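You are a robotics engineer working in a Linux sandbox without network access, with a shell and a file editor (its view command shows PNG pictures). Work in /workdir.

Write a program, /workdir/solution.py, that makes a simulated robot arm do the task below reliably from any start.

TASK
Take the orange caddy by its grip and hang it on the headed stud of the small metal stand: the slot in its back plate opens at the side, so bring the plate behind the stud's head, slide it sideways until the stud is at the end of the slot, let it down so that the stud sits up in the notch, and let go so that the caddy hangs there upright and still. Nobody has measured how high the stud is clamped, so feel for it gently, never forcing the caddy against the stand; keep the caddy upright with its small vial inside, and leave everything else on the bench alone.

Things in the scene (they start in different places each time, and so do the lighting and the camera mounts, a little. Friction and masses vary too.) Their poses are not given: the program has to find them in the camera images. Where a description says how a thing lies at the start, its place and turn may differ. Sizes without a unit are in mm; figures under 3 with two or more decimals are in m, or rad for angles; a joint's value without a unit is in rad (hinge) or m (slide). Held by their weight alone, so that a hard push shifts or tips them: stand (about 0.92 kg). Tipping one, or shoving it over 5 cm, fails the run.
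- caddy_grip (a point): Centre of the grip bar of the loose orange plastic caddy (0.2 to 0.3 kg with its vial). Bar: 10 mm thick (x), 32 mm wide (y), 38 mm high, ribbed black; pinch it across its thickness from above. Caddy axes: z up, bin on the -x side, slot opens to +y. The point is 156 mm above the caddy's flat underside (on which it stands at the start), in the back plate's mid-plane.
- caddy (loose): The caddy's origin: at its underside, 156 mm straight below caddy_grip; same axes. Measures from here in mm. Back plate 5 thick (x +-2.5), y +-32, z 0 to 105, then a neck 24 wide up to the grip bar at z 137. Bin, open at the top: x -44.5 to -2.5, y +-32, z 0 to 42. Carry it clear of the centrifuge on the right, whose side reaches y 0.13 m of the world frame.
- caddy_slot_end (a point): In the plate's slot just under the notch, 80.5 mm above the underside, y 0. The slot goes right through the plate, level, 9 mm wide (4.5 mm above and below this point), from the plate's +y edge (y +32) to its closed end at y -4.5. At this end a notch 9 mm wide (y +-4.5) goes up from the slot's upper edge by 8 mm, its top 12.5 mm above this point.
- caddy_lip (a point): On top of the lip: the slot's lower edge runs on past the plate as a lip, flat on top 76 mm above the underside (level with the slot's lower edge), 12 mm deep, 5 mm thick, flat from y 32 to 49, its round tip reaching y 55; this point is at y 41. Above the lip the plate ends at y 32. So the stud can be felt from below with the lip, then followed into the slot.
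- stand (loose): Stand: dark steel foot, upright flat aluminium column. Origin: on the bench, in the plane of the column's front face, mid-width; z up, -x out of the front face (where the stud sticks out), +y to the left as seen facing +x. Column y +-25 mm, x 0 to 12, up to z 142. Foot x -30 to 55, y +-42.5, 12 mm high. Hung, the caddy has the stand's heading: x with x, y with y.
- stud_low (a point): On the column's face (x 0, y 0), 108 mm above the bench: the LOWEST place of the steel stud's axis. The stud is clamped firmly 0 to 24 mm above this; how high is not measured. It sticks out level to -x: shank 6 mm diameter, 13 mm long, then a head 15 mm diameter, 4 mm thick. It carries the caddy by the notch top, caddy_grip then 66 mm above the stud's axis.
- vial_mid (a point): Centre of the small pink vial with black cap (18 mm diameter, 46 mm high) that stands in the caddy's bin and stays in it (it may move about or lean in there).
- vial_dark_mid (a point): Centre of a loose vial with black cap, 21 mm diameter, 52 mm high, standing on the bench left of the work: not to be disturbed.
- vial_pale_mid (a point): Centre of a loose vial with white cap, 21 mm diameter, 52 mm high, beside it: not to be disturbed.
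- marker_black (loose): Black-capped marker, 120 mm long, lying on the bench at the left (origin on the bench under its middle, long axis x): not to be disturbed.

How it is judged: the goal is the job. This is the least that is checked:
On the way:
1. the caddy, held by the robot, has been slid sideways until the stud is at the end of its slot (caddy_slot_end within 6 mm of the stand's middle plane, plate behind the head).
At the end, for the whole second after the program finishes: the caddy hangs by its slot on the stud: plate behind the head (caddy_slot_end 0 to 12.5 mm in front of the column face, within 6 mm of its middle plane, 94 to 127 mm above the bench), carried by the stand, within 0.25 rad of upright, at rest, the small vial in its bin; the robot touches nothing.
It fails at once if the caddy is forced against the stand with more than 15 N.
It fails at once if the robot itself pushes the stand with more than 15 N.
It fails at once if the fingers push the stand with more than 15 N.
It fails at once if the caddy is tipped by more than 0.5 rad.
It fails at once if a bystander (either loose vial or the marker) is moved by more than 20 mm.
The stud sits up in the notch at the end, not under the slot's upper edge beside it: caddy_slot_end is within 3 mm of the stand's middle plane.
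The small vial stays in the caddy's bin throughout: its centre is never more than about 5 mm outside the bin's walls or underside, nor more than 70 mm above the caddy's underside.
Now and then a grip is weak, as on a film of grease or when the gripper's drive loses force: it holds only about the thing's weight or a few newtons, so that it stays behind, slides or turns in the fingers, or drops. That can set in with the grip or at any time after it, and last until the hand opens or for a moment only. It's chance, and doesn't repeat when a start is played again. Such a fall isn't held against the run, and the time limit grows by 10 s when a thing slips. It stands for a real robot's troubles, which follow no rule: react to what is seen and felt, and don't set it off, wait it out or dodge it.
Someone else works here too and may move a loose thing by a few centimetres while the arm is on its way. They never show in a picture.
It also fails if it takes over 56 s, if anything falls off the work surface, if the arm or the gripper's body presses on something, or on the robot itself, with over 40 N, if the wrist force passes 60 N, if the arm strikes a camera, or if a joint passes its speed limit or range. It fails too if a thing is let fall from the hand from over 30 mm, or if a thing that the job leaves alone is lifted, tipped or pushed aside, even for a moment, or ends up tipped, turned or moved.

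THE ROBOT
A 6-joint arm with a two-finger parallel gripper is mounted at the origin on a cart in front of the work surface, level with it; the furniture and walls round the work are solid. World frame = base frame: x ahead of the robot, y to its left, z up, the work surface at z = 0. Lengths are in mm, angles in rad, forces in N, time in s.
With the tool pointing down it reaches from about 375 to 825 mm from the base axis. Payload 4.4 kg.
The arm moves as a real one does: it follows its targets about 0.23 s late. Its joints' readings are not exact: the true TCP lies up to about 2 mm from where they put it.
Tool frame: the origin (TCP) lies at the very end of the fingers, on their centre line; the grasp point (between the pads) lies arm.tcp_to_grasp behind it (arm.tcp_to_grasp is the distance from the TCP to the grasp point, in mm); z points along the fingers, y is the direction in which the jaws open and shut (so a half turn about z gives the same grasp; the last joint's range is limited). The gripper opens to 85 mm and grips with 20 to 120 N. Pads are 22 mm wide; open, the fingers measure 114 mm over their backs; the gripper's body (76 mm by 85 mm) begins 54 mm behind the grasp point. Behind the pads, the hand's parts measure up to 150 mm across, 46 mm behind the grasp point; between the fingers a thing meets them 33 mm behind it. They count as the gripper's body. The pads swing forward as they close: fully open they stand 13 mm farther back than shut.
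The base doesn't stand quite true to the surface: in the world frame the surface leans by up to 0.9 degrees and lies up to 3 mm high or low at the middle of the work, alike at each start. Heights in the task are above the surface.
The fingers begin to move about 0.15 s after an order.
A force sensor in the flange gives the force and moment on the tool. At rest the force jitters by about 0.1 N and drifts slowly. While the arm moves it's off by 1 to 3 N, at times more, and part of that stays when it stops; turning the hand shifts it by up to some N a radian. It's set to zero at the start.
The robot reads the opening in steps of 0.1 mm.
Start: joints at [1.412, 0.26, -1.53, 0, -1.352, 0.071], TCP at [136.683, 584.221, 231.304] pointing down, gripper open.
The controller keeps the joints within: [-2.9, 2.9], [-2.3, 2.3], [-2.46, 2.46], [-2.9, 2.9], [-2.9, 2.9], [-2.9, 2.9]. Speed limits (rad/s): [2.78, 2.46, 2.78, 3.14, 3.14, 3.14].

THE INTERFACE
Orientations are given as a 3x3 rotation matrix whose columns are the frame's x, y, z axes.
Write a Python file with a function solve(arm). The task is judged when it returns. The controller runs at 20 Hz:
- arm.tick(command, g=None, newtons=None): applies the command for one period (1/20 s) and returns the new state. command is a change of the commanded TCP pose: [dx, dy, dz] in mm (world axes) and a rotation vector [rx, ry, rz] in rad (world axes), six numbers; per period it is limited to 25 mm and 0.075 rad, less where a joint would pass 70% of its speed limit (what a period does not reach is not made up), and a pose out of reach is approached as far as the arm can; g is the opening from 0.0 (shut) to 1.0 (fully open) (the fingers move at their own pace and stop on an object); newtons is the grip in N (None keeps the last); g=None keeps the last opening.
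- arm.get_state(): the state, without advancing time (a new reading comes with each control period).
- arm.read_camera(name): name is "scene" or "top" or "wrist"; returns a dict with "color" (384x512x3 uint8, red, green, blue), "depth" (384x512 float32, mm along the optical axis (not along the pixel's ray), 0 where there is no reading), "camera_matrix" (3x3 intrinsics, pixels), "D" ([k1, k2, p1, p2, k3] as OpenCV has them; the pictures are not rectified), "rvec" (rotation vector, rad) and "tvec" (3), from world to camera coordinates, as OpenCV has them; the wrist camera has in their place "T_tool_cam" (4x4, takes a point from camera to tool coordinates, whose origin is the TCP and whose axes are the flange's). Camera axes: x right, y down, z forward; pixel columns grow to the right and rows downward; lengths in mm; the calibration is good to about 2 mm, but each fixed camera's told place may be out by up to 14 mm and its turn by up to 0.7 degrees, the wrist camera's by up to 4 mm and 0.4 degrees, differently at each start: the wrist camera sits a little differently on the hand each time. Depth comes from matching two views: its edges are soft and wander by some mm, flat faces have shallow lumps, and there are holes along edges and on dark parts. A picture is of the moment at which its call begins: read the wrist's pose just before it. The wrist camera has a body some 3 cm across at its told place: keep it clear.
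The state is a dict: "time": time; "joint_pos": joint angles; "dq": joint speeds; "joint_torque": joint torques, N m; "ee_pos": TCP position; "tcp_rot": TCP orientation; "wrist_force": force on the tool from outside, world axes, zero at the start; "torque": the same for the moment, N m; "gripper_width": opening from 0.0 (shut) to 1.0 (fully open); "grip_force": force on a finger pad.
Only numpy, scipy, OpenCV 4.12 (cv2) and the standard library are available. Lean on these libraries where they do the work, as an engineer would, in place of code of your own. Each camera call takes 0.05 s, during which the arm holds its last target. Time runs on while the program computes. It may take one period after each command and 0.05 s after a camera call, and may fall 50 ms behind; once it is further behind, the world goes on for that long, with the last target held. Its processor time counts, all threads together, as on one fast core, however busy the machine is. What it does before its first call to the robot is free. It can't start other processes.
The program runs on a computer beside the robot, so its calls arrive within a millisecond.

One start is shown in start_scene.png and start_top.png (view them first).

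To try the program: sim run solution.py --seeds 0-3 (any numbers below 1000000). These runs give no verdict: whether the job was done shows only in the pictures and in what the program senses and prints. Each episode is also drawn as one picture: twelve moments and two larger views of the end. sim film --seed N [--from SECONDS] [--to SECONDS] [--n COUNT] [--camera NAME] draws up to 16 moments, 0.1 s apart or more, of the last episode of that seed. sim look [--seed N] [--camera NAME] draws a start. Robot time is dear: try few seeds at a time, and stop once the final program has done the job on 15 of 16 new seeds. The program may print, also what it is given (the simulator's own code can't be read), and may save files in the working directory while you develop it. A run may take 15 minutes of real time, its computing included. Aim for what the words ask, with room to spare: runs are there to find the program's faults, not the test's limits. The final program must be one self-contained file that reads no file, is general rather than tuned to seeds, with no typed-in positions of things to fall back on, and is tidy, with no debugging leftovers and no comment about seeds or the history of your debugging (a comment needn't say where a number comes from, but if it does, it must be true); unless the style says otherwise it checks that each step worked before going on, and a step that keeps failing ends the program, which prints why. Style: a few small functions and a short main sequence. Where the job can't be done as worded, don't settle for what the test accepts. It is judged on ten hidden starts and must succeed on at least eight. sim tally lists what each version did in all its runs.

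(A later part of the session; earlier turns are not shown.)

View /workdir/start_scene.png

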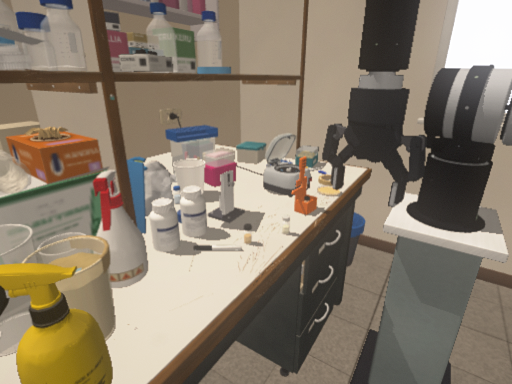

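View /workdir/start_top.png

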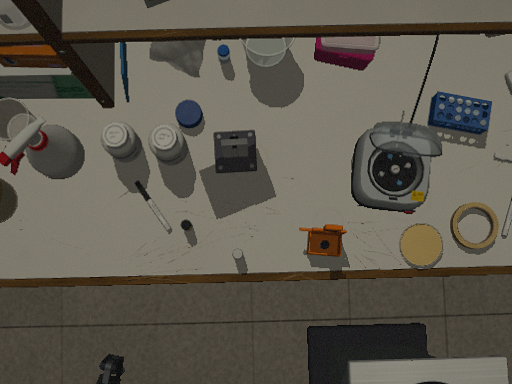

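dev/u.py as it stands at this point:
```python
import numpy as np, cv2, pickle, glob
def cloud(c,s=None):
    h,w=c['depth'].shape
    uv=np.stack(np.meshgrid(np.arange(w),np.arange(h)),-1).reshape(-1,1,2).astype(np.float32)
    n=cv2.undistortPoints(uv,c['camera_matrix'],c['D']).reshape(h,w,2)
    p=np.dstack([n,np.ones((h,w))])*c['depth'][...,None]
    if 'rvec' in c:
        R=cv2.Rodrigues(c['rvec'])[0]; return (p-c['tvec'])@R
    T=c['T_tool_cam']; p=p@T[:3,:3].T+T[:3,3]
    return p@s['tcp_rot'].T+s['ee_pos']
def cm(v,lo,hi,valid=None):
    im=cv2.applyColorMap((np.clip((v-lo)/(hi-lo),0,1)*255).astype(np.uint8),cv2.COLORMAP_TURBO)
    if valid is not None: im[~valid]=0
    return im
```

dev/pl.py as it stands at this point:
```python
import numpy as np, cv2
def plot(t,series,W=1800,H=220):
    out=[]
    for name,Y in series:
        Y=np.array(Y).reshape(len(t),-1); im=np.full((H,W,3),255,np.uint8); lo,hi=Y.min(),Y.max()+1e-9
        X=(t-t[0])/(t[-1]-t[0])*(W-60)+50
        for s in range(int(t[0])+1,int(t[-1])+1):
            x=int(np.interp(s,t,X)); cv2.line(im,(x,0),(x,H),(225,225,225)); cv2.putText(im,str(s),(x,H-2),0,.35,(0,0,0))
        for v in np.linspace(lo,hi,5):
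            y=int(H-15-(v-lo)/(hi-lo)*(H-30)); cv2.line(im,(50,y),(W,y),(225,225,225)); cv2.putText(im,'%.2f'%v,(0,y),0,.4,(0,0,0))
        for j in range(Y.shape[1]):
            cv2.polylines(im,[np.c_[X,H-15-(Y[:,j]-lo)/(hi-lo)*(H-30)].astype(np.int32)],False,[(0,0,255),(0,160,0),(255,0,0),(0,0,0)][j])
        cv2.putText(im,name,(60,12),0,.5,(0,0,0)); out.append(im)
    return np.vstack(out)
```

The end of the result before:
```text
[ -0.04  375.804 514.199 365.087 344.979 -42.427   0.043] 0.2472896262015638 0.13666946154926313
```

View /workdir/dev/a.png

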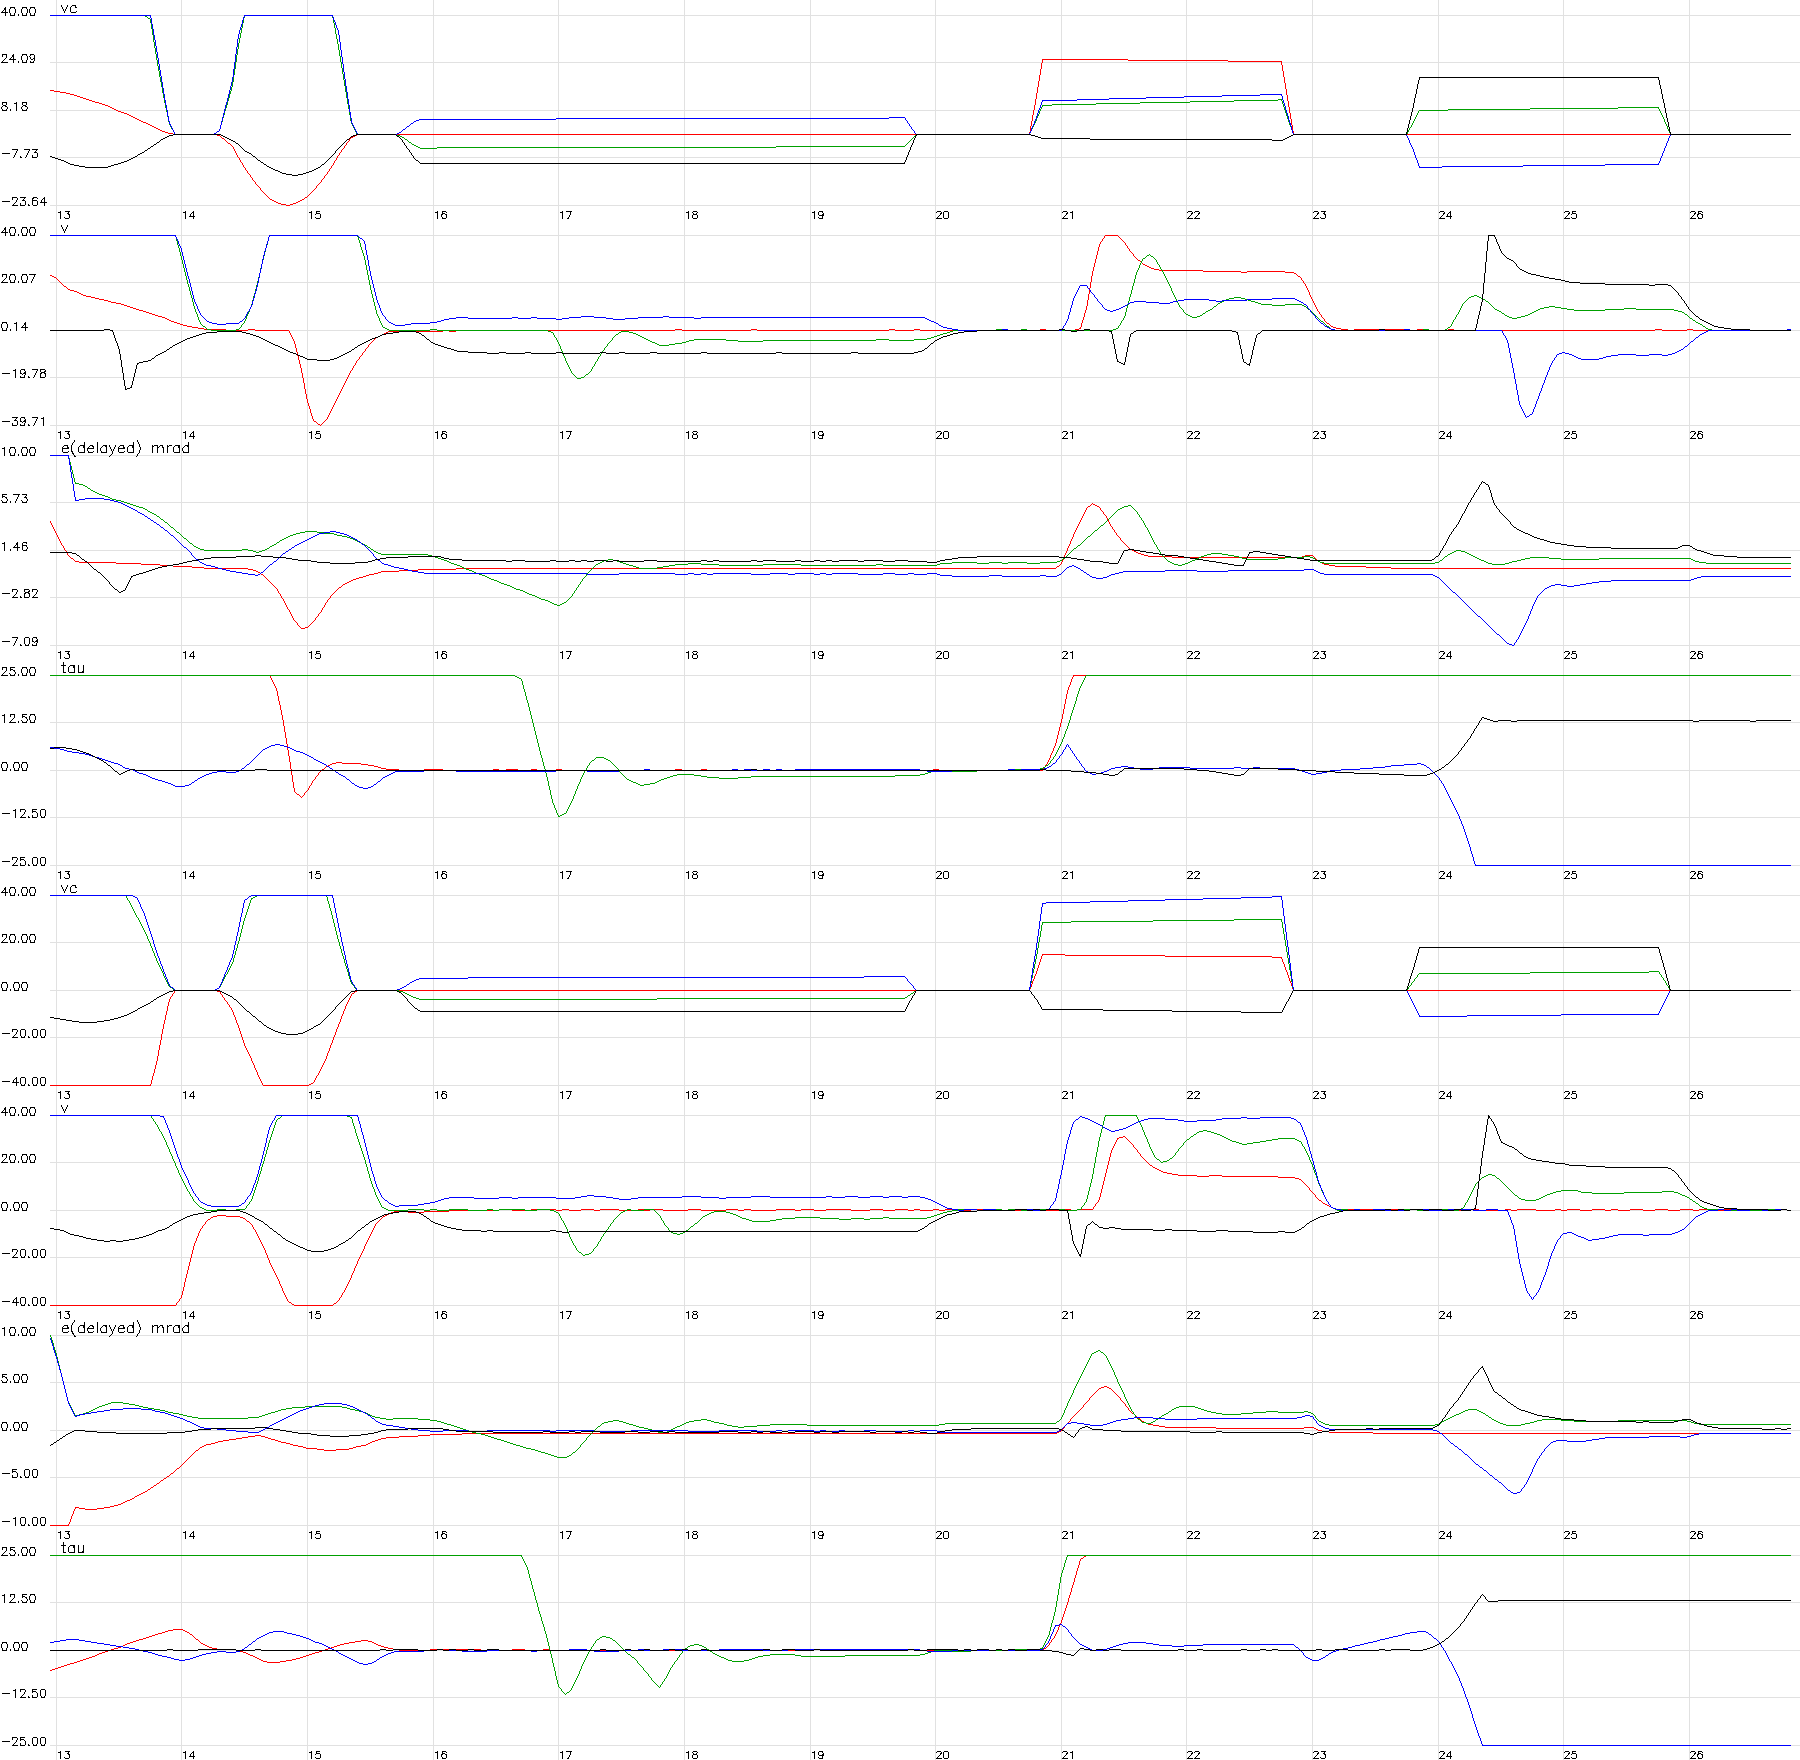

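```bash
cd /workdir; cat > dev/percep.py <<'E'
"""Hang the orange caddy on the stand's stud.

Lengths are in mm and poses are 4x4 matrices. The top camera finds the caddy and the stand roughly;
box models fitted to the wrist camera's depth then give both in one picture, so that the camera's
mounting error cancels. The stud's height is felt with the lip.
"""
import cv2
import numpy as np
from scipy import ndimage
from scipy.spatial.transform import Rotation

# Boxes in each thing's own frame: x from, x to, y from, y to, z from, z to.
CADDY = np.array([
    [-2.5, 2.5, -32, 32, 0, 76], [-2.5, 2.5, -32, 32, 85, 105], [-2.5, 2.5, -32, -4.5, 0, 105],  # plate
    [-2.5, 2.5, 0, 53, 64, 76], [-2.5, 2.5, -12, 12, 90, 150], [-5, 5, -16, 16, 137, 175],  # lip, neck, bar
    [-44.5, 0, -32, 32, 0, 2.5], [-44.5, -42, -32, 32, 0, 42],  # the bin's floor and walls
    [-44.5, 0, -32, -29.5, 0, 42], [-44.5, 0, 29.5, 32, 0, 42]])
STAND = np.array([[0, 12, -25, 25, 0, 142], [-30, 55, -42.5, 42.5, -20, 12],  # column, foot
                  [-200, 200, -200, 200, -50, 0]])  # the bench under it
REACH = 825


class Failure(Exception):
    """A step did not work."""


# ---------------------------------------------------------------- geometry and vision

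def pose(position=(0, 0, 0), turn=(0, 0, 0)):
    T = np.eye(4)
    T[:3, :3], T[:3, 3] = Rotation.from_rotvec(turn).as_matrix(), position
    return T


def apply(T, points):
    return np.asarray(points) @ T[:3, :3].T + T[:3, 3]


def local(T, points):
    return (np.asarray(points) - T[:3, 3]) @ T[:3, :3]


def tool_pose(state):
    T = np.eye(4)
    T[:3, :3], T[:3, 3] = state["tcp_rot"], state["ee_pos"]
    return T


def box_distance(boxes, points):
    """Signed distance from each point to the nearest box, and the direction in which it grows."""
    offset = points[:, None] - (boxes[:, ::2] + boxes[:, 1::2]) / 2
    over = abs(offset) - (boxes[:, 1::2] - boxes[:, ::2]) / 2
    distance = np.linalg.norm(over.clip(0), axis=2) + over.max(2).clip(None, 0)
    nearest = np.arange(len(points)), distance.argmin(1)
    over = over[nearest]
    normal = np.where(over.max(1, keepdims=True) > 0, over.clip(0), np.eye(3)[over.argmax(1)])
    return distance[nearest], np.sign(offset[nearest]) * normal / np.linalg.norm(normal, axis=1, keepdims=True)


def fit(boxes, points, T, scales=(8, 8, 5, 5, 3, 3, 2, 2, 1.5, 1.5, 1.5, 1.5), count=1500):
    """Robust ICP of a box model from pose T. Returns the pose and the share of the points that lie on it."""
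    if len(points) < 100:
        return T, 0.0
    points = points[::len(points) // count + 1]
    for scale in scales:
        p = local(T, points)
        distance, normal = box_distance(boxes, p)
        weight = 1 / (1 + (distance / scale) ** 2)
        J = np.c_[normal, np.cross(p, normal) / 100] * weight[:, None]
        step = np.linalg.solve(J.T @ J + 0.1 * np.eye(6), J.T @ (distance * weight))
        T = T @ pose(step[:3], step[3:] / 100)
    return T, np.mean(abs(distance) < 2)


class View:
    """One picture as world points, with masks of the usable ones and of the orange ones."""
    rays = {}

    def __init__(self, name, image, tool):
        depth = image["depth"]
        if name not in self.rays:
            pixels = np.indices(depth.shape)[::-1].reshape(2, -1).T.astype(np.float32)
            flat = cv2.undistortPoints(pixels[:, None], image["camera_matrix"], image["D"])
            self.rays[name] = cv2.convertPointsToHomogeneous(flat).reshape(*depth.shape, 3)
        if name == "wrist":
            camera = tool @ image["T_tool_cam"]
        else:
            camera = np.linalg.inv(pose(image["tvec"], image["rvec"]))
        self.points = cv2.transform(self.rays[name] * depth[..., None], camera[:3])
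        self.usable = (depth > 0) & (np.hypot(self.points[..., 0], self.points[..., 1]) < REACH)
        self.usable &= self.points[..., 2] > -40
        hsv = cv2.cvtColor(image["color"], cv2.COLOR_RGB2HSV)
        self.orange = self.usable & (cv2.inRange(hsv, (6, 140, 40), (18, 255, 255)) > 0)

    def heights(self):
        """Height of every point above the bench's plane."""
        low = self.points[self.usable & (self.points[..., 2] < 40)][::20]
        A, plane = np.c_[low[:, :2], np.ones(len(low))], np.array([0, 0, np.median(low[:, 2])])
        for tolerance in (12, 7, 4, 4):
            on = abs(A @ plane - low[:, 2]) < tolerance
            plane = np.linalg.lstsq(A[on], low[on, 2], rcond=None)[0]
        return self.points[..., 2] - self.points[..., :2] @ plane[:2] - plane[2]


def blobs(mask, least):
    labels, count = ndimage.label(cv2.dilate(mask.astype(np.uint8), np.ones((3, 3))))
    sizes = np.bincount(labels[mask], minlength=count + 1)
    return [mask & (labels == i) for i in np.flatnonzero(sizes >= least)]


def upright_pose(top, heights, across):
    """Upright pose on the bench under the points `top`, its y axis along the points `across`."""
    y = np.linalg.eigh(np.cov(across[:, :2].T))[1][:, 1]
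    return pose([*np.median(top[:, :2], 0), np.median(top[:, 2] - heights)], [0, 0, np.arctan(-y[0] / y[1])])


def find_caddy(view):
    """The caddy is the largest orange thing on the bench."""
    height = view.heights()
    found = blobs(view.orange & (height > 15) & (height < 220), 60)
    if found:
        blob = max(found, key=np.sum)
        plate = blob & (height > 60)
        if plate.sum() > 30:
            bar = plate & (height > np.percentile(height[plate], 95) - 25)
            return fit(CADDY, view.points[blob], upright_pose(view.points[bar], height[bar], view.points[plate]))
    raise Failure("the caddy is not in view")


def fit_stand(view, guess):
    points = view.points[view.usable & ~view.orange]
    p = local(guess, points)
    return fit(STAND, points[(abs(p[:, 0] - 12) < 55) & (abs(p[:, 1]) < 55) & (p[:, 2] < 150)], guess, count=3000)


def find_stand(view):
    """The stand is the top of column height that has most points of foot height around it."""
    height = view.heights()
    foot = view.points[view.usable & (abs(height - 12) < 4)][:, :2]
    tops = blobs(view.usable & ~view.orange & (abs(height - 140) < 10), 30)
    if not tops:
        raise Failure("the stand is not in view")
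    top = max(tops, key=lambda m: np.sum(np.linalg.norm(foot - np.median(view.points[m][:, :2], 0), axis=1) < 50))
    return fit_stand(view, upright_pose(view.points[top], height[top], view.points[top]) @ pose([-6, 0, 0]))


def stud_height(view, stand):
    """Height of the stud's axis as far as the camera can tell it, from the top of the shank."""
    p = local(stand, view.points[view.usable & ~view.orange])
    shank = p[(abs(p[:, 0] + 7) < 3) & (abs(p[:, 1]) < 1.5) & (abs(p[:, 2] - 123) < 17), 2]
    if len(shank) < 10:
        raise Failure("the stud is not in view")
    return np.median(shank) - 3
E
cd dev; cat > t1.py <<'E'
from percep import *
import pickle,glob,time
np.set_printoptions(suppress=True,precision=3,linewidth=160)
def S(T): return np.r_[T[:3,3].round(1),Rotation.from_matrix(T[:3,:3]).as_rotvec()]
for f in sorted(glob.glob('g_*.pkl')):
    View.rays.clear(); v=View('top',pickle.load(open(f,'rb'))['top'],None)
    (a,qa),(b,qb)=find_caddy(v),find_stand(v); print(S(a),round(qa,2),S(b),round(qb,2))
for f in sorted(glob.glob('e_*.pkl')):
    d=pickle.load(open(f,'rb'))
    for n,s,c in d['pics']:
        t0=time.process_time(); T=tool_pose(s); v=View('wrist',c,T); t1=time.process_time()
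        if n[:2]=='st' or n[0]=='h':
            b,q=find_stand(v); print(n,'stand',S(b),round(q,2),round(stud_height(v,b),2),round(t1-t0,3),round(time.process_time()-t1,3))
        if n[0]=='c' or n[0]=='h':
            t1=time.process_time()
            a,q=find_caddy(v) if n in('c1','c2','c3') else fit(CADDY,v.points[v.orange],T@hold)
            hold=np.linalg.inv(T)@a
            print(n,'caddy',S(a),round(q,2),'| tool in caddy',S(np.linalg.inv(hold)@np.array([[0,1,0,0],[1,0,0,0],[0,0,-1,0],[0,0,0,1]])),round(time.process_time()-t1,3))
            if n=='h2':
                p=local(a,v.points[v.orange]); r=[]
                for i,j in((0,1),(0,2),(1,2)):
                    im=np.full((950,600,3),255,np.uint8); o=[60,50,5]
                    for b in CADDY: cv2.rectangle(im,(int((b[2*i]+o[i])*5),int(949-(b[2*j]+o[j])*5)),(int((b[2*i+1]+o[i])*5),int(949-(b[2*j+1]+o[j])*5)),(0,200,0))
                    im[np.clip(949-(p[:,j]+o[j])*5,0,949).astype(int),np.clip((p[:,i]+o[i])*5,0,599).astype(int)]=(0,0,200); r.append(im)
                cv2.imwrite('c%s.png'%f[-7:-4],np.hstack(r)); last='c%s.png'%f[-7:-4]
import shutil; shutil.copy(last,'a.png')
E
OMP_NUM_THREADS=1 python3 t1.py
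```

View /workdir/dev/a.png

```text
[411.7   205.6   -10.2     0.052   0.025  -0.017] 0.69 [526.8   315.6    -6.7     0.037   0.003   0.165] 0.51
[425.5   218.3     2.6    -0.042  -0.043  -0.293] 0.72 [581.9   360.9     5.1     0.013  -0.001  -0.055] 0.5
[537.6   285.1     5.3    -0.009  -0.002  -0.314] 0.73 [609.8   225.4     8.4     0.01   -0.012  -0.198] 0.52
[413.3   436.8     0.6    -0.006  -0.032   0.179] 0.64 [603.    361.3     4.8     0.008  -0.008  -0.305] 0.51
st1 stand [534.6   290.6     1.7     0.007  -0.01    0.222] 0.94 115.83 0.015 0.022
st2 stand [534.4   290.6     1.6     0.008  -0.009   0.216] 0.93 115.46 0.002 0.024
c1 caddy [414.7   182.8    -0.4     0.016   0.029  -0.138] 0.85 | tool in caddy [-61.3    15.7   238.5    -0.014  -0.028   0.09 ] 0.014
c2 caddy [419.9   184.5    -0.4     0.03   -0.003  -0.074] 0.95 | tool in caddy [ -9.1    21.    206.2    -0.028   0.002   0.027] 0.016
c3 caddy [420.3   184.9    -0.5     0.03   -0.005  -0.076] 0.95 | tool in caddy [ -8.6    18.8   144.2    -0.029   0.004   0.028] 0.016
c4 caddy [411.3   185.2     0.3     0.028  -0.012  -0.042] 0.66 | tool in caddy [  1.8    18.3   142.6    -0.028   0.012  -0.005] 0.012
c5 caddy [409.2   185.2    24.      0.025   0.006  -0.011] 0.65 | tool in caddy [  1.7    17.8   147.6    -0.025  -0.006  -0.037] 0.012
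h1 stand [534.4   291.1     1.6     0.007  -0.01    0.224] 0.95 115.63 0.002 0.023
h1 caddy [477.4   236.6    23.9     0.021   0.007   0.221] 0.57 | tool in caddy [  2.8    17.8   148.6    -0.02   -0.005  -0.005] 0.012
h2 stand [534.5   290.6     1.6     0.006  -0.009   0.219] 0.92 115.69 0.002 0.023
h2 caddy [501.7   241.9    23.8     0.021   0.005   0.218] 0.57 | tool in caddy [  3.1    17.9   148.5    -0.02   -0.003  -0.002] 0.012
st1 stand [596.7   357.5     2.5     0.012  -0.002  -0.285] 0.92 128.42 0.002 0.023
st2 stand [596.7   357.4     2.6     0.013  -0.001  -0.301] 0.92 128.28 0.002 0.022
c1 caddy [403.6   432.3     2.4     0.012   0.012   0.129] 0.87 | tool in caddy [-44.6     4.9   236.9    -0.012  -0.01    0.018] 0.016
c2 caddy [405.8   435.2     2.6     0.028  -0.003   0.173] 0.96 | tool in caddy [  5.2     6.4   203.7    -0.026   0.004  -0.024] 0.014
c3 caddy [405.8   435.6     2.7     0.029  -0.002   0.173] 0.97 | tool in caddy [  5.6     4.2   141.5    -0.028   0.003  -0.024] 0.016
c4 caddy [409.5   436.1     3.      0.026   0.016   0.152] 0.63 | tool in caddy [ -0.7     4.    141.     -0.027  -0.015  -0.003] 0.012
c5 caddy [409.    435.7    31.6     0.025   0.02    0.15 ] 0.64 | tool in caddy [ -0.9     4.1   141.     -0.026  -0.019  -0.001] 0.012
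h1 stand [597.    357.6     2.6     0.012  -0.003  -0.291] 0.92 128.6 0.002 0.02
h1 caddy [524.6   329.5    31.6     0.031   0.012  -0.294] 0.7 | tool in caddy [ -0.6     4.1   141.     -0.027  -0.016  -0.001] 0.012
h2 stand [597.1   357.2     2.8     0.009  -0.003  -0.29 ] 0.9 128.4 0.002 0.02
h2 caddy [548.5   321.9    31.4     0.031   0.014  -0.294] 0.75 | tool in caddy [ -0.8     4.1   141.1    -0.027  -0.017  -0.002] 0.012
```

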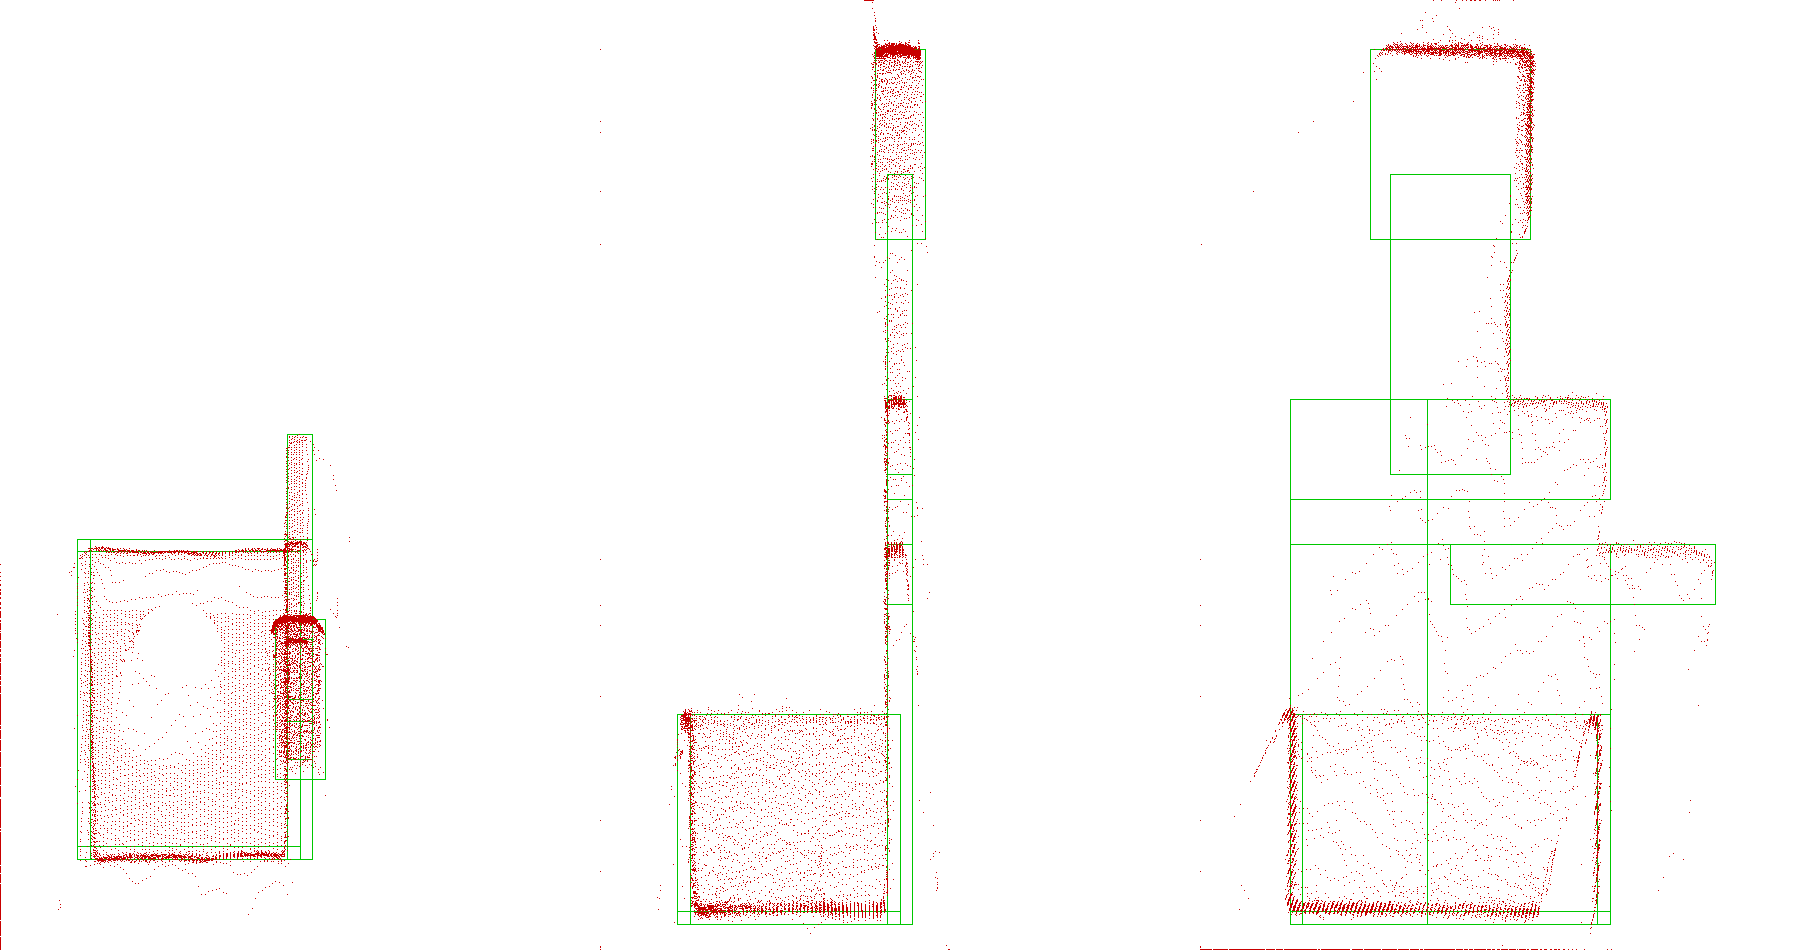

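```bash
cd /workdir/dev; python3 - <<'E'
t=open('percep.py').read()
a=t.index("def box_distance"); b=t.index("class View")
t=t[:a]+'''def facing(boxes, eye):
    """Lower and upper corners of those faces of the boxes that are turned towards the eye."""
    low, high = boxes[:, ::2], boxes[:, 1::2]
    nearest = np.clip(eye, low, high)
    box, axis = np.nonzero(nearest != eye)
    flat = np.eye(3, dtype=bool)[axis]
    return np.where(flat, nearest[box], low[box]), np.where(flat, nearest[box], high[box])


def fit(boxes, points, eye, T, scales=(8, 8, 5, 5, 3, 3, 2, 2, 1.5, 1.5, 1.5, 1.5), count=1500):
    """Robust ICP of a box model from pose T. Returns the pose and the share of the points that lie on it."""
    if len(points) < 100:
        return T, 0.0
    points = points[::len(points) // count + 1]
    for scale in scales:
        p = local(T, points)
        offsets = p[:, None] - np.clip(p[:, None], *facing(boxes, local(T, eye)))
        offset = offsets[np.arange(len(p)), np.einsum("ijk,ijk->ij", offsets, offsets).argmin(1)]
        distance = np.linalg.norm(offset, axis=1) + 1e-9
        normal, weight = offset / distance[:, None], 1 / (1 + (distance / scale) ** 2)
        J = np.c_[normal, np.cross(p, normal) / 100] * weight[:, None]
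        step = np.linalg.solve(J.T @ J + 0.1 * np.eye(6), J.T @ (distance * weight))
        T = T @ pose(step[:3], step[3:] / 100)
    return T, np.mean(distance < 2)


'''+t[b:]
t=t.replace("        self.points = cv2","        self.eye = camera[:3, 3]\n        self.points = cv2")
t=t.replace("view.points[blob], upright","view.points[blob], view.eye, upright").replace("< 150)], guess","< 150)], view.eye, guess")
a=t.index("CADDY = "); b=t.index("STAND = ")
t=t[:a]+'''CADDY = np.array([
    [-2.5, 2.5, -32, 32, 0, 76], [-2.5, 2.5, -32, 32, 85, 105], [-2.5, 2.5, -32, -4.5, 76, 85],  # plate
    [-2.5, 2.5, 32, 53, 64, 76], [-2.5, 2.5, -12, 12, 105, 137], [-5, 5, -16, 16, 137, 175],  # lip, neck, bar
    [-42, -2.5, -29.5, 29.5, 0, 2.5], [-44.5, -42, -32, 32, 0, 42],  # the bin's floor and walls
    [-42, -2.5, -32, -29.5, 0, 42], [-42, -2.5, 29.5, 32, 0, 42]])
'''+t[b:]
t=t.replace("-20, 12]","0, 12]")
open('percep.py','w').write(t)
E
sed -i 's/v.points\[v.orange\],T@hold/v.points[v.orange],v.eye,T@hold/' t1.py
cat >> t1.py <<'E'
im=c['color'][...,::-1].copy(); im[v.orange]=(0,255,0); A=cv2.imread('a.png'); A[:384,:512]=im; cv2.imwrite('a.png',A)
E
OMP_NUM_THREADS=1 python3 t1.py
```

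View /workdir/dev/a.png

```text
[412.5   204.7    -9.4     0.049   0.02   -0.039] 0.55 [526.7   316.     -6.6     0.039   0.004   0.154] 0.47
[424.    217.7     4.5    -0.039   0.006  -0.301] 0.53 [581.9   363.5     5.1    -0.001   0.001  -0.056] 0.45
[537.7   284.8     5.4    -0.013  -0.002  -0.314] 0.63 [609.7   225.5     8.4     0.012  -0.01   -0.194] 0.48
[413.2   438.1     3.4    -0.001  -0.005   0.159] 0.53 [603.4   362.      5.      0.008  -0.01   -0.296] 0.47
st1 stand [534.6   290.6     1.7     0.007  -0.01    0.222] 0.93 115.78 0.014 0.018
st2 stand [534.4   290.5     1.6     0.008  -0.009   0.216] 0.92 115.46 0.002 0.021
c1 caddy [420.2   181.8    -0.4     0.011  -0.006  -0.074] 0.92 | tool in caddy [-57.7    19.1   240.5    -0.01    0.006   0.026] 0.015
c2 caddy [419.7   181.7    -0.5     0.012  -0.002  -0.073] 0.92 | tool in caddy [ -9.1    20.1   206.6    -0.01    0.001   0.025] 0.016
c3 caddy [420.    182.2    -0.5     0.014  -0.004  -0.07 ] 0.92 | tool in caddy [ -8.5    19.1   144.5    -0.012   0.004   0.022] 0.016
c4 caddy [408.7   182.8     0.      0.012   0.003  -0.028] 0.66 | tool in caddy [  2.4    18.5   143.2    -0.012  -0.004  -0.02 ] 0.012
c5 caddy [407.5   184.6    23.      0.02    0.011  -0.039] 0.66 | tool in caddy [  2.2    17.8   148.6    -0.02   -0.011  -0.009] 0.012
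h1 stand [534.4   291.      1.6     0.007  -0.01    0.224] 0.94 115.63 0.002 0.021
h1 caddy [477.3   236.6    23.9     0.02    0.008   0.22 ] 0.56 | tool in caddy [  2.7    17.8   148.6    -0.019  -0.006  -0.004] 0.012
h2 stand [534.5   290.6     1.6     0.006  -0.009   0.22 ] 0.91 115.69 0.002 0.021
h2 caddy [501.3   241.9    23.7     0.02    0.016   0.223] 0.55 | tool in caddy [  1.9    17.9   148.6    -0.02   -0.014  -0.007] 0.012
st1 stand [596.7   357.5     2.5     0.012  -0.002  -0.285] 0.91 128.42 0.002 0.021
st2 stand [596.8   357.5     2.6     0.013  -0.001  -0.302] 0.88 128.26 0.002 0.018
c1 caddy [406.1   432.9     2.3     0.015  -0.004   0.19 ] 0.91 | tool in caddy [-43.1     7.7   237.6    -0.014   0.006  -0.043] 0.017
c2 caddy [406.5   432.7     2.5     0.013  -0.011   0.182] 0.86 | tool in caddy [  6.5     5.7   203.7    -0.01    0.012  -0.033] 0.013
c3 caddy [406.6   433.      2.6     0.014  -0.008   0.181] 0.89 | tool in caddy [  6.      4.5   141.6    -0.012   0.008  -0.032] 0.015
c4 caddy [409.7   433.6     2.9     0.01    0.018   0.161] 0.62 | tool in caddy [ -1.      4.3   141.1    -0.011  -0.019  -0.011] 0.011
c5 caddy [409.3   433.3    31.5     0.01    0.021   0.161] 0.63 | tool in caddy [ -1.      4.3   141.2    -0.01   -0.021  -0.012] 0.011
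h1 stand [596.9   357.4     2.6     0.012  -0.003  -0.29 ] 0.9 128.62 0.002 0.018
h1 caddy [523.6   327.1    31.4     0.016   0.019  -0.285] 0.68 | tool in caddy [ -1.      4.4   141.2    -0.011  -0.02   -0.01 ] 0.011
h2 stand [597.    357.1     2.7     0.009  -0.003  -0.292] 0.88 128.41 0.002 0.019
h2 caddy [547.7   319.6    31.3     0.016   0.019  -0.283] 0.73 | tool in caddy [ -1.1     4.4   141.2    -0.012  -0.021  -0.013] 0.012
```

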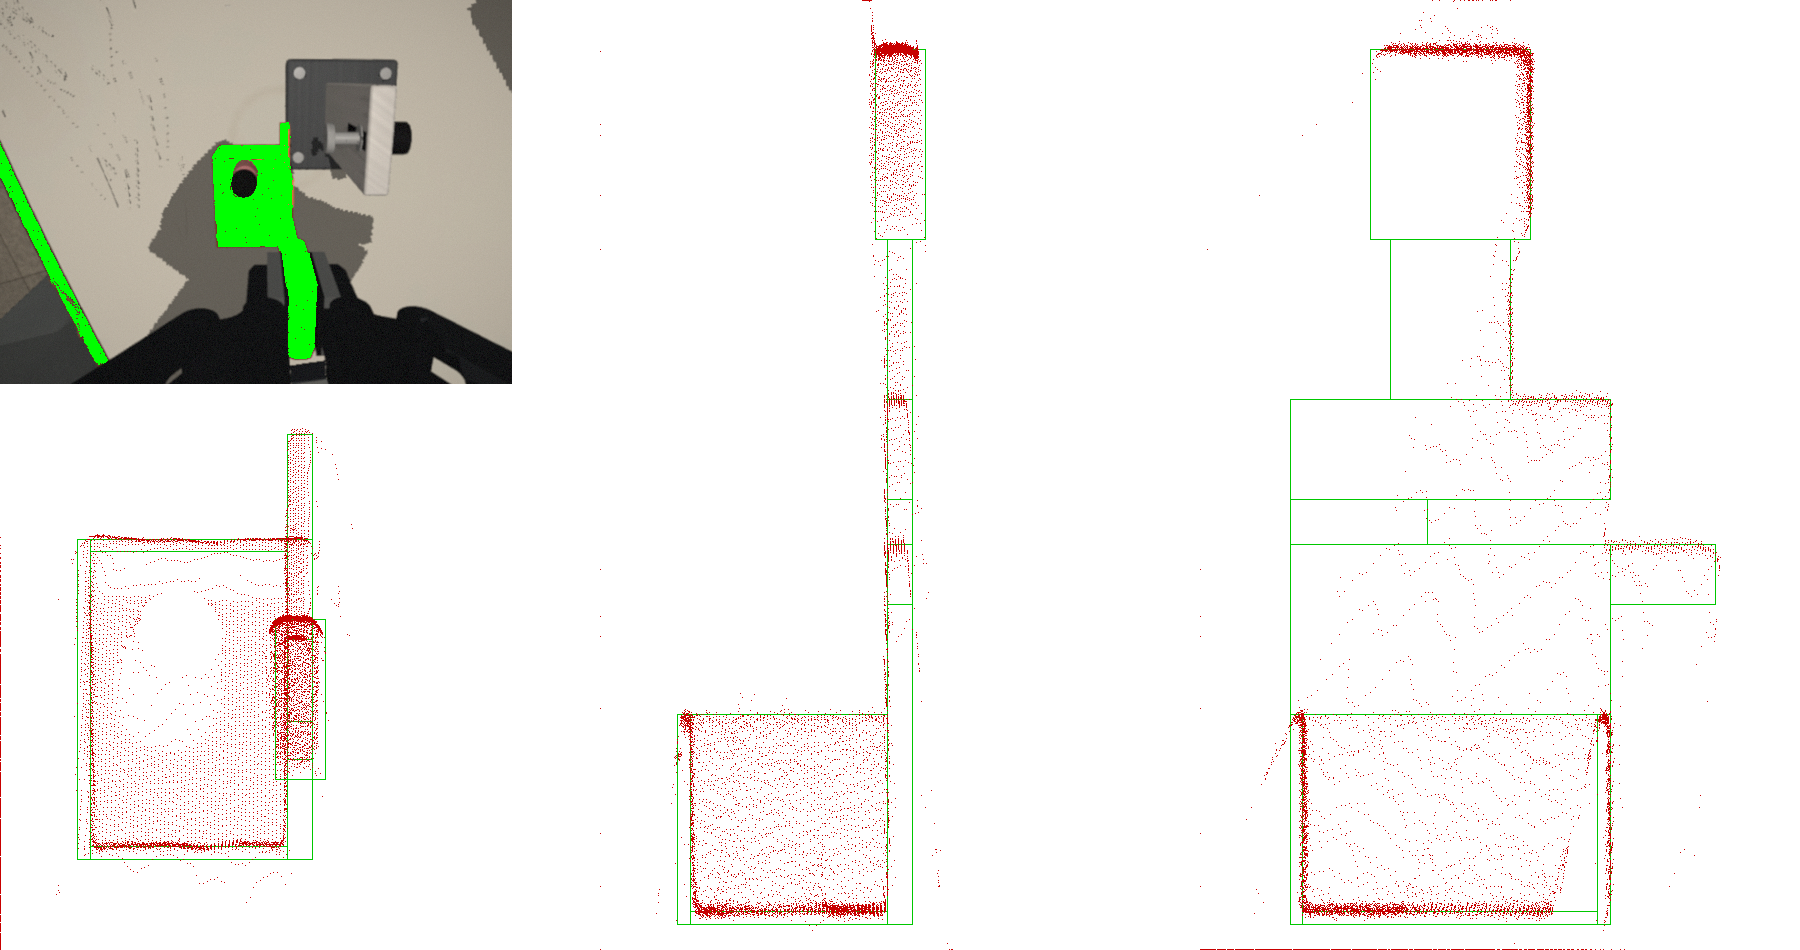

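```bash
cd /workdir/dev; cat > ctrl.py <<'E'


def shift(a, b):
    """How far the caddy's underside, lip or grip lies apart between two poses."""
    marks = [[0, 0, 0], [0, 41, LIP], [0, 0, GRIP]]
    return np.linalg.norm(apply(a, marks) - apply(b, marks), axis=1).max()


def needs_high_carry(view, caddy, stand):
    """Whether something of a vial's height stands near the way from the caddy to the stand."""
    height = view.heights()
    start, end = apply(caddy, [-21, 0, 0])[:2], apply(stand, [-70, -30, 0])[:2]
    p = view.points[ndimage.binary_opening(view.usable & (abs(height - 40) < 22), np.ones((3, 3)))][:, :2]
    p = p[(np.linalg.norm(p - start, axis=1) > 50) & (np.linalg.norm(p - stand[:2, 3], axis=1) > 45)]
    p = p[p[:, 1] > CENTRIFUGE_Y + 30]
    along = ((p - start) @ (end - start) / np.sum((end - start) ** 2)).clip(None, 1)
    return np.sum((along > 0) & (np.linalg.norm(p - start - along[:, None] * (end - start), axis=1) < 75)) > 10


# ---------------------------------------------------------------- the robot

class Robot:
    """Keeps the commanded tool pose and, while the caddy is held, the caddy's pose in the hand."""

    def __init__(self, arm):
        self.arm, self.state = arm, arm.get_state()
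        self.target = tool_pose(self.state)
        self.target[:3, 3] = START_TCP
        self.hold = None
        self.looked = 0.0
        self.wrenches = []

    def tick(self, target=None, opening=None):
        target = self.target if target is None else target
        turn = Rotation.from_matrix(target[:3, :3] @ self.target[:3, :3].T).as_rotvec()
        self.state = self.arm.tick(np.r_[target[:3, 3] - self.target[:3, 3], turn], opening, GRIP_FORCE)
        self.target = target
        self.wrenches.append(np.r_[self.state["wrist_force"], self.state["torque"]])

    def wait(self, seconds, opening=None):
        for _ in range(round(seconds / PERIOD)):
            self.tick(opening=opening)

    def look(self, name="wrist"):
        self.state = self.arm.get_state()
        self.looked = self.state["time"]
        return View(name, self.arm.read_camera(name), tool_pose(self.state))

    def caddy(self):
        return tool_pose(self.state) @ self.hold

    def check_hold(self, view):
        """Returns the caddy's pose in the hand as the view shows it; raises Slipped if that has changed."""
        expected = self.caddy()
        seen, match = fit_caddy(view, expected)
        hold = np.linalg.inv(tool_pose(self.state)) @ seen
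        if match < 0.4 or shift(seen, expected) > SLIP:
            self.hold = hold
            raise Slipped(f"the caddy moved {shift(seen, expected):.0f} mm in the fingers")
        return hold

    def watch(self):
        if self.hold is not None and self.state["time"] - self.looked > 0.3:
            self.check_hold(self.look())

    def load(self):
        """Change of force and moment just now, against their level a little earlier."""
        return np.median(self.wrenches[-3:], 0) - np.median(self.wrenches[-22:-6], 0)

    def move(self, goal, speed, stop=None, even=False):
        """Straight move at the mean speed given. Returns True if it was cut short by stop()."""
        start, began = self.target, self.arm.get_state()["time"]
        way = goal[:3, 3] - start[:3, 3]
        turn = Rotation.from_matrix(goal[:3, :3] @ start[:3, :3].T).as_rotvec()
        duration = max(np.linalg.norm(way) / speed, np.linalg.norm(turn) / 0.4) + (0.01 if even else 0.3)
        done = 0.0
        while done < 1:
            done = min(1.0, done + 2 * PERIOD / duration, (self.state["time"] + PERIOD - began) / duration)
            share = done if even else (1 - np.cos(np.pi * done)) / 2
            target = pose(turn=share * turn) @ start
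            target[:3, 3] = start[:3, 3] + share * way
            self.tick(target)
            if stop and stop():
                return True
            self.watch()
        return False

    def settle(self, tolerance=1.0, stop=None):
        """Waits for the arm to arrive: it lags, and a joint that reverses sticks for up to a second."""
        for _ in range(40):
            self.tick()
            if stop and stop():
                return True
            error = np.linalg.norm(self.state["ee_pos"] - self.target[:3, 3])
            if error < tolerance and abs(self.state["dq"]).max() < 0.01 * tolerance:
                break
            self.watch()
        return False

    def carry(self, caddy, speed):
        """Takes the held caddy to a pose."""
        self.move(caddy @ np.linalg.inv(self.hold), speed)

    def bumped(self):
        load = self.load()
        return np.linalg.norm(load[:3]) > 3.5 or np.linalg.norm(load[3:]) > 0.4

    def aim(self, stud, y, z):
        """Tool pose, not turned, that puts the stud's root behind the point (y, z) of the caddy's plate."""
        return pose(stud - apply(self.target @ self.hold, [GAP, y, z])) @ self.target

    def thread(self, stud, y, z, speed, tolerance=0.5):
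        """Slow guarded move of the plate's point (y, z) to the stud."""
        if self.move(self.aim(stud, y, z), speed, self.bumped, even=True) or self.settle(tolerance, self.bumped):
            self.tick(pose(self.state["ee_pos"] - self.target[:3, 3]) @ self.target)
            raise Blocked("the caddy met the stand where it should be free")


# ---------------------------------------------------------------- the steps

def pick(robot, caddy):
    """Closes in on the caddy, looking again after every move, and pinches its bar."""
    grasp = pose([0, 0, GRIP + 1 - robot.arm.tcp_to_grasp]) @ HAND
    above = pose([0, 0, 65])
    robot.tick(opening=OPEN)
    for _ in range(4):
        robot.move(above @ level(caddy) @ grasp, 190)
        robot.settle(3)
        expected, (caddy, match) = caddy, find_caddy(robot.look())
        if match < 0.6:
            continue
        if shift(caddy, expected) > 8:
            robot.move(above @ caddy @ grasp, 100)
        blocked = robot.move(caddy @ grasp, 80, robot.bumped) or robot.settle(stop=robot.bumped)
        expected, (caddy, match) = caddy, find_caddy(robot.look())
        if not blocked and match > 0.6 and shift(caddy, expected) < 5:
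            robot.wait(0.8, opening=0.0)
            if 6 < robot.state["gripper_width"] * 85 < 13:
                caddy, _ = fit_caddy(robot.look(), caddy)
                robot.hold = np.linalg.inv(tool_pose(robot.state)) @ caddy
                return caddy
            robot.wait(0.6, opening=OPEN)
        robot.move(above @ robot.target, 100)
    raise Failure("could not take hold of the caddy")


def level(T):
    return pose(T[:3, 3], [0, 0, np.arctan2(T[1, 0], T[0, 0])])


def before(stand, x, y, z):
    """A pose of the caddy in front of the stand, shifted left if its bin came near the centrifuge."""
    room = apply(stand, [[x - 44.5, y - 32, z], [x, y - 32, z]])[:, 1].min() - CENTRIFUGE_Y - 10
    return stand @ pose([x, y - min(room, 0), z])


def sight(robot):
    """Measures the stand, the stud's root and the caddy in the hand, all in one picture."""
    view = robot.look()
    robot.hold = robot.check_hold(view)
    stand, match = find_stand(view)
    if match < 0.6:
        raise Failure("what is in front of the caddy does not look like the stand")
    return stand, stud_height(view, stand)


def bring(robot, stand, lift):
    """Carries the caddy to the stand and puts its lip under the stud. Returns the stand and the stud as seen."""
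    caddy = robot.caddy()
    robot.carry(pose([0, 0, lift]) @ level(caddy), 60)
    robot.settle(3)
    x = local(stand, caddy[:3, 3])[0]
    if x > -60:
        robot.carry(pose(stand[:3, 0] * (-75 - x) + [0, 0, lift]) @ level(caddy), 100)
    goal = before(stand, -75, -30, 0)
    goal[2, 3] = caddy[2, 3] + lift
    robot.carry(level(goal), 120)
    robot.settle(3)
    stand, height = sight(robot)
    for _ in range(3):
        robot.carry(before(stand, -28, -FEEL_Y, height - LIP - 12), 60)
        robot.settle()
        expected, (stand, height) = stand, sight(robot)
        if shift(stand, expected) < 5:
            goal = stand @ pose([-GAP, -FEEL_Y, height - LIP - 12]) @ np.linalg.inv(robot.hold)
            if robot.move(goal, 25, robot.bumped) or robot.settle(stop=robot.bumped):
                raise Blocked("the lip did not pass under the stud's head")
            return stand, apply(stand, [0, 0, height])
    raise Failure("the stand does not stay in one place")


def feel(robot, stand, stud):
    """Raises the lip until it touches the stud. Returns the stud's root at the felt height."""
    def touched():
        load = robot.load()
        return (-load[2] - load[3:] @ stand[:3, 0] / (FEEL_Y / 1000)) / 2 > TOUCH

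    if not (robot.move(robot.aim(stud, FEEL_Y, LIP + 6), 6, robot.bumped, even=True)
            or robot.move(robot.aim(stud, FEEL_Y, LIP), 2.5, touched, even=True) or robot.settle(0.5, touched)):
        raise Blocked("the lip did not feel the stud")
    return stud + stand[:3, 2] * (LIP + 3 - local(robot.caddy(), stud)[2])


def slide(robot, stud):
    """Slides the slot over the stud up to its closed end."""
    robot.thread(stud, FEEL_Y, SLOT, 40)
    robot.thread(stud, 37, SLOT, 12)
    robot.thread(stud, 0, SLOT, 12)


def let_down(robot, stud):
    robot.thread(stud, 0, NOTCH - 2, 5, tolerance=2)
    if robot.move(robot.aim(stud, 0, NOTCH + 1), 2, lambda: robot.load()[2] > 1.2, even=True):
        robot.tick(pose(robot.state["ee_pos"] - robot.target[:3, 3]) @ robot.target)


def solve(arm):
    robot = Robot(arm)
    robot.wait(0.3)
    view = robot.look("top")
    (caddy, _), (stand, _) = find_caddy(view), find_stand(view)
    lift = 70 if needs_high_carry(view, caddy, stand) else 25
    print('lift',lift)
    pick(robot, caddy)
    stand, stud = bring(robot, stand, lift)
    print('in',robot.state['time'],stud, local(robot.caddy(),stud))
    stud = feel(robot, stand, stud)
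    print('felt',robot.state['time'],stud)
    slide(robot, stud)
    v=robot.look(); h=robot.check_hold(v); s2,m=fit_stand(v,stand); print('end',robot.state['time'],local(robot.caddy(),stud),m,shift(s2,stand),local(tool_pose(robot.state)@h,apply(s2,local(stand,stud))))
    let_down(robot, stud)
    print('down',robot.state['time'],local(robot.caddy(),stud))
    caddy=robot.caddy(); robot.hold=None
    robot.wait(0.8,OPEN)
    robot.move(pose([0,0,60])@robot.target,60)
    for i in range(6):
        v=robot.look(); caddy,m=fit_caddy(v,caddy); s2,m2=fit_stand(v,stand); print(m,m2,local(caddy,apply(s2,local(stand,stud))),Rotation.from_matrix(s2[:3,:3].T@caddy[:3,:3]).as_rotvec()); robot.wait(.2)
E
python3 - <<'E'
t=open('percep.py').read()
t=t.replace('''REACH = 825
''','''GRIP, LIP, SLOT, NOTCH = 156, 76, 80.5, 90  # heights on the caddy; NOTCH is the stud's axis when it hangs
GAP = 6.5  # from the column's face to the middle of the stud's shank
FEEL_Y = 44  # the place on the lip that feels for the stud
CENTRIFUGE_Y = 130
HAND = np.array([[0, 1, 0, 0], [1, 0, 0, 0], [0, 0, -1, 0], [0, 0, 0, 1.0]])  # the camera on the lip's side

START_TCP = [136.683, 584.221, 231.304]
REACH = 825
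PERIOD = 0.05
OPEN = 0.55
GRIP_FORCE = 60
TOUCH = 1.0  # N on the lip that count as touching the stud
SLIP = 3.5  # mm of movement in the fingers that count as a slip
''').replace('''work."""
''','''work."""


class Slipped(Failure):
    """The caddy has moved in the fingers."""


class Blocked(Failure):
    """The caddy did not meet the stand as expected."""
''')
t=t.replace('''def find_caddy''','''def fit_caddy(view, guess):
    points = view.points[view.orange]
    near = np.all(abs(local(guess, points) - [-20, 10, 80]) < [50, 80, 120], axis=1)
    return fit(CADDY, points[near], view.eye, guess)


def find_caddy''')
open('percep.py','w').write(t)
E
cat > harness.py <<'E'

import pickle, time as _t, traceback
np.set_printoptions(suppress=True,precision=2,linewidth=160)
_solve=solve
class _A:
    def __init__(s,a): s.a=a; s.tcp_to_grasp=a.tcp_to_grasp; s.log=[]; s.pics=[]; s.c=np.array(START_TCP)
    def get_state(s): return s.a.get_state()
    def tick(s,c,g=None,n=None):
        st=s.a.tick(c,g,n); s.c=s.c+c[:3]; s.log.append((s.c,st)); return st
    def read_camera(s,n):
        st=s.a.get_state(); c=s.a.read_camera(n); s.pics.append((n,st,c)); return c
def solve(arm):
    a=_A(arm); name='/workdir/dev/r_%d.pkl'%(_t.time()*1e6%1e11); print(name)
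    try: _solve(a)
    except Exception: print(traceback.format_exc()[-900:])
    finally: pickle.dump(dict(log=a.log,pics=a.pics),open(name,'wb'))
E
cat > v6.py <<'E'
from u import *; from pl import plot
import sys
o=[]
for a in sys.argv[1:]:
    f,t0,t1=a.split(':'); L=[x for x in pickle.load(open(f,'rb'))['log'] if float(t0)<=x[1]['time']<=float(t1)]
    t=np.array([s['time'] for p,s in L]); G=lambda k:np.array([s[k] for p,s in L]); C=np.array([p for p,s in L])
    o.append(plot(t,[('err',np.clip(C-G('ee_pos'),-4,4)),('z',np.c_[C[:,2],G('ee_pos')[:,2]]),('F',G('wrist_force')),('T',G('torque'))],H=200))
cv2.imwrite('a.png',np.vstack(o))
E
cat percep.py ctrl.py harness.py > run.py; cd ..; time sim run dev/run.py --seeds 0-1
```

```text
seed 0: ran (15.6 s)
  peaks (forces smoothed over 0.04 s; joint_speed as a share of its limit): {'wrist_N': 10.29, 'joint_speed': 0.24}
  printed:
    /workdir/dev/r_14279613182.pkl
    lift 25
    in 11.25 [596.4  356.   131.13] [ 6.88 43.97 88.09]
    felt 14.1 [596.4  355.99 132.03]
    Traceback (most recent call last):
      File "/workdir/dev/run.py", line 431, in solve
        try: _solve(a)
             ~~~~~~^^^
      File "/workdir/dev/run.py", line 409, in solve
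        slide(robot, stud)
        ~~~~~^^^^^^^^^^^^^
      File "/workdir/dev/run.py", line 386, in slide
        robot.thread(stud, FEEL_Y, SLOT, 40)
        ~~~~~~~~~~~~^^^^^^^^^^^^^^^^^^^^^^^^
      File "/workdir/dev/run.py", line 296, in thread
        raise Blocked("the caddy met the stand where it should be free")
    program.Blocked: the caddy met the stand where it should be free
seed 1: stopped at 29.75 s: the program stopped with an error, or used up its computing time (29.75 s)
  peaks (forces smoothed over 0.04 s; joint_speed as a share of its limit): {'wrist_N': 4.93, 'joint_speed': 0.19}
  printed:
    Traceback (most recent call last):
      File "/workdir/dev/run.py", line 433, in solve
        finally: pickle.dump(dict(log=a.log,pics=a.pics),open(name,'wb'))
                 ~~~~~~~~~~~^^^^^^^^^^^^^^^^^^^^^^^^^^^^^^^^^^^^^^^^^^^^^
    OSError: [Errno 27] File too large
    /workdir/dev/r_14279613399.pkl
    lift 70
    in 12.9 [533.38 289.87 117.31] [ 6.68 43.81 87.94]
    felt 15.7 [533.38 289.86 117.86]
    end 22.85 [ 6.48  0.16 80.56] 0.7754220651747153 0.46988402635115994 [ 6.26  0.49 80.7 ]
    down 26.15 [ 6.41 -0.02 90.52]
    0.8827734095782702 0.7964497041420119 [ 7.41 -0.05 89.88] [ 0.01 -0.06  0.01]
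    0.8830584707646177 0.7924604783137413 [ 7.46 -0.01 89.92] [ 0.01 -0.06  0.01]
    0.9044062733383121 0.7967611336032389 [ 7.38 -0.33 90.  ] [ 0.01 -0.06  0.02]
    0.8986384266263238 0.8003240178209802 [ 7.37 -0.04 89.98] [ 0.01 -0.06  0.02]
    0.8950524737631185 0.7965756216877293 [ 7.51 -0.35 89.87] [ 0.01 -0.06  0.01]
    0.8843537414965986 0.7935222672064778 [ 7.51 -0.21 90.03] [ 0.01 -0.06  0.02]
seed 0 drawn, picture: /workdir/pics/film_10_0.png
seed 1 drawn, picture: /workdir/pics/film_10_1.png
2 run

real	0m28.764s
user	0m0.011s
sys	0m0.008s
```

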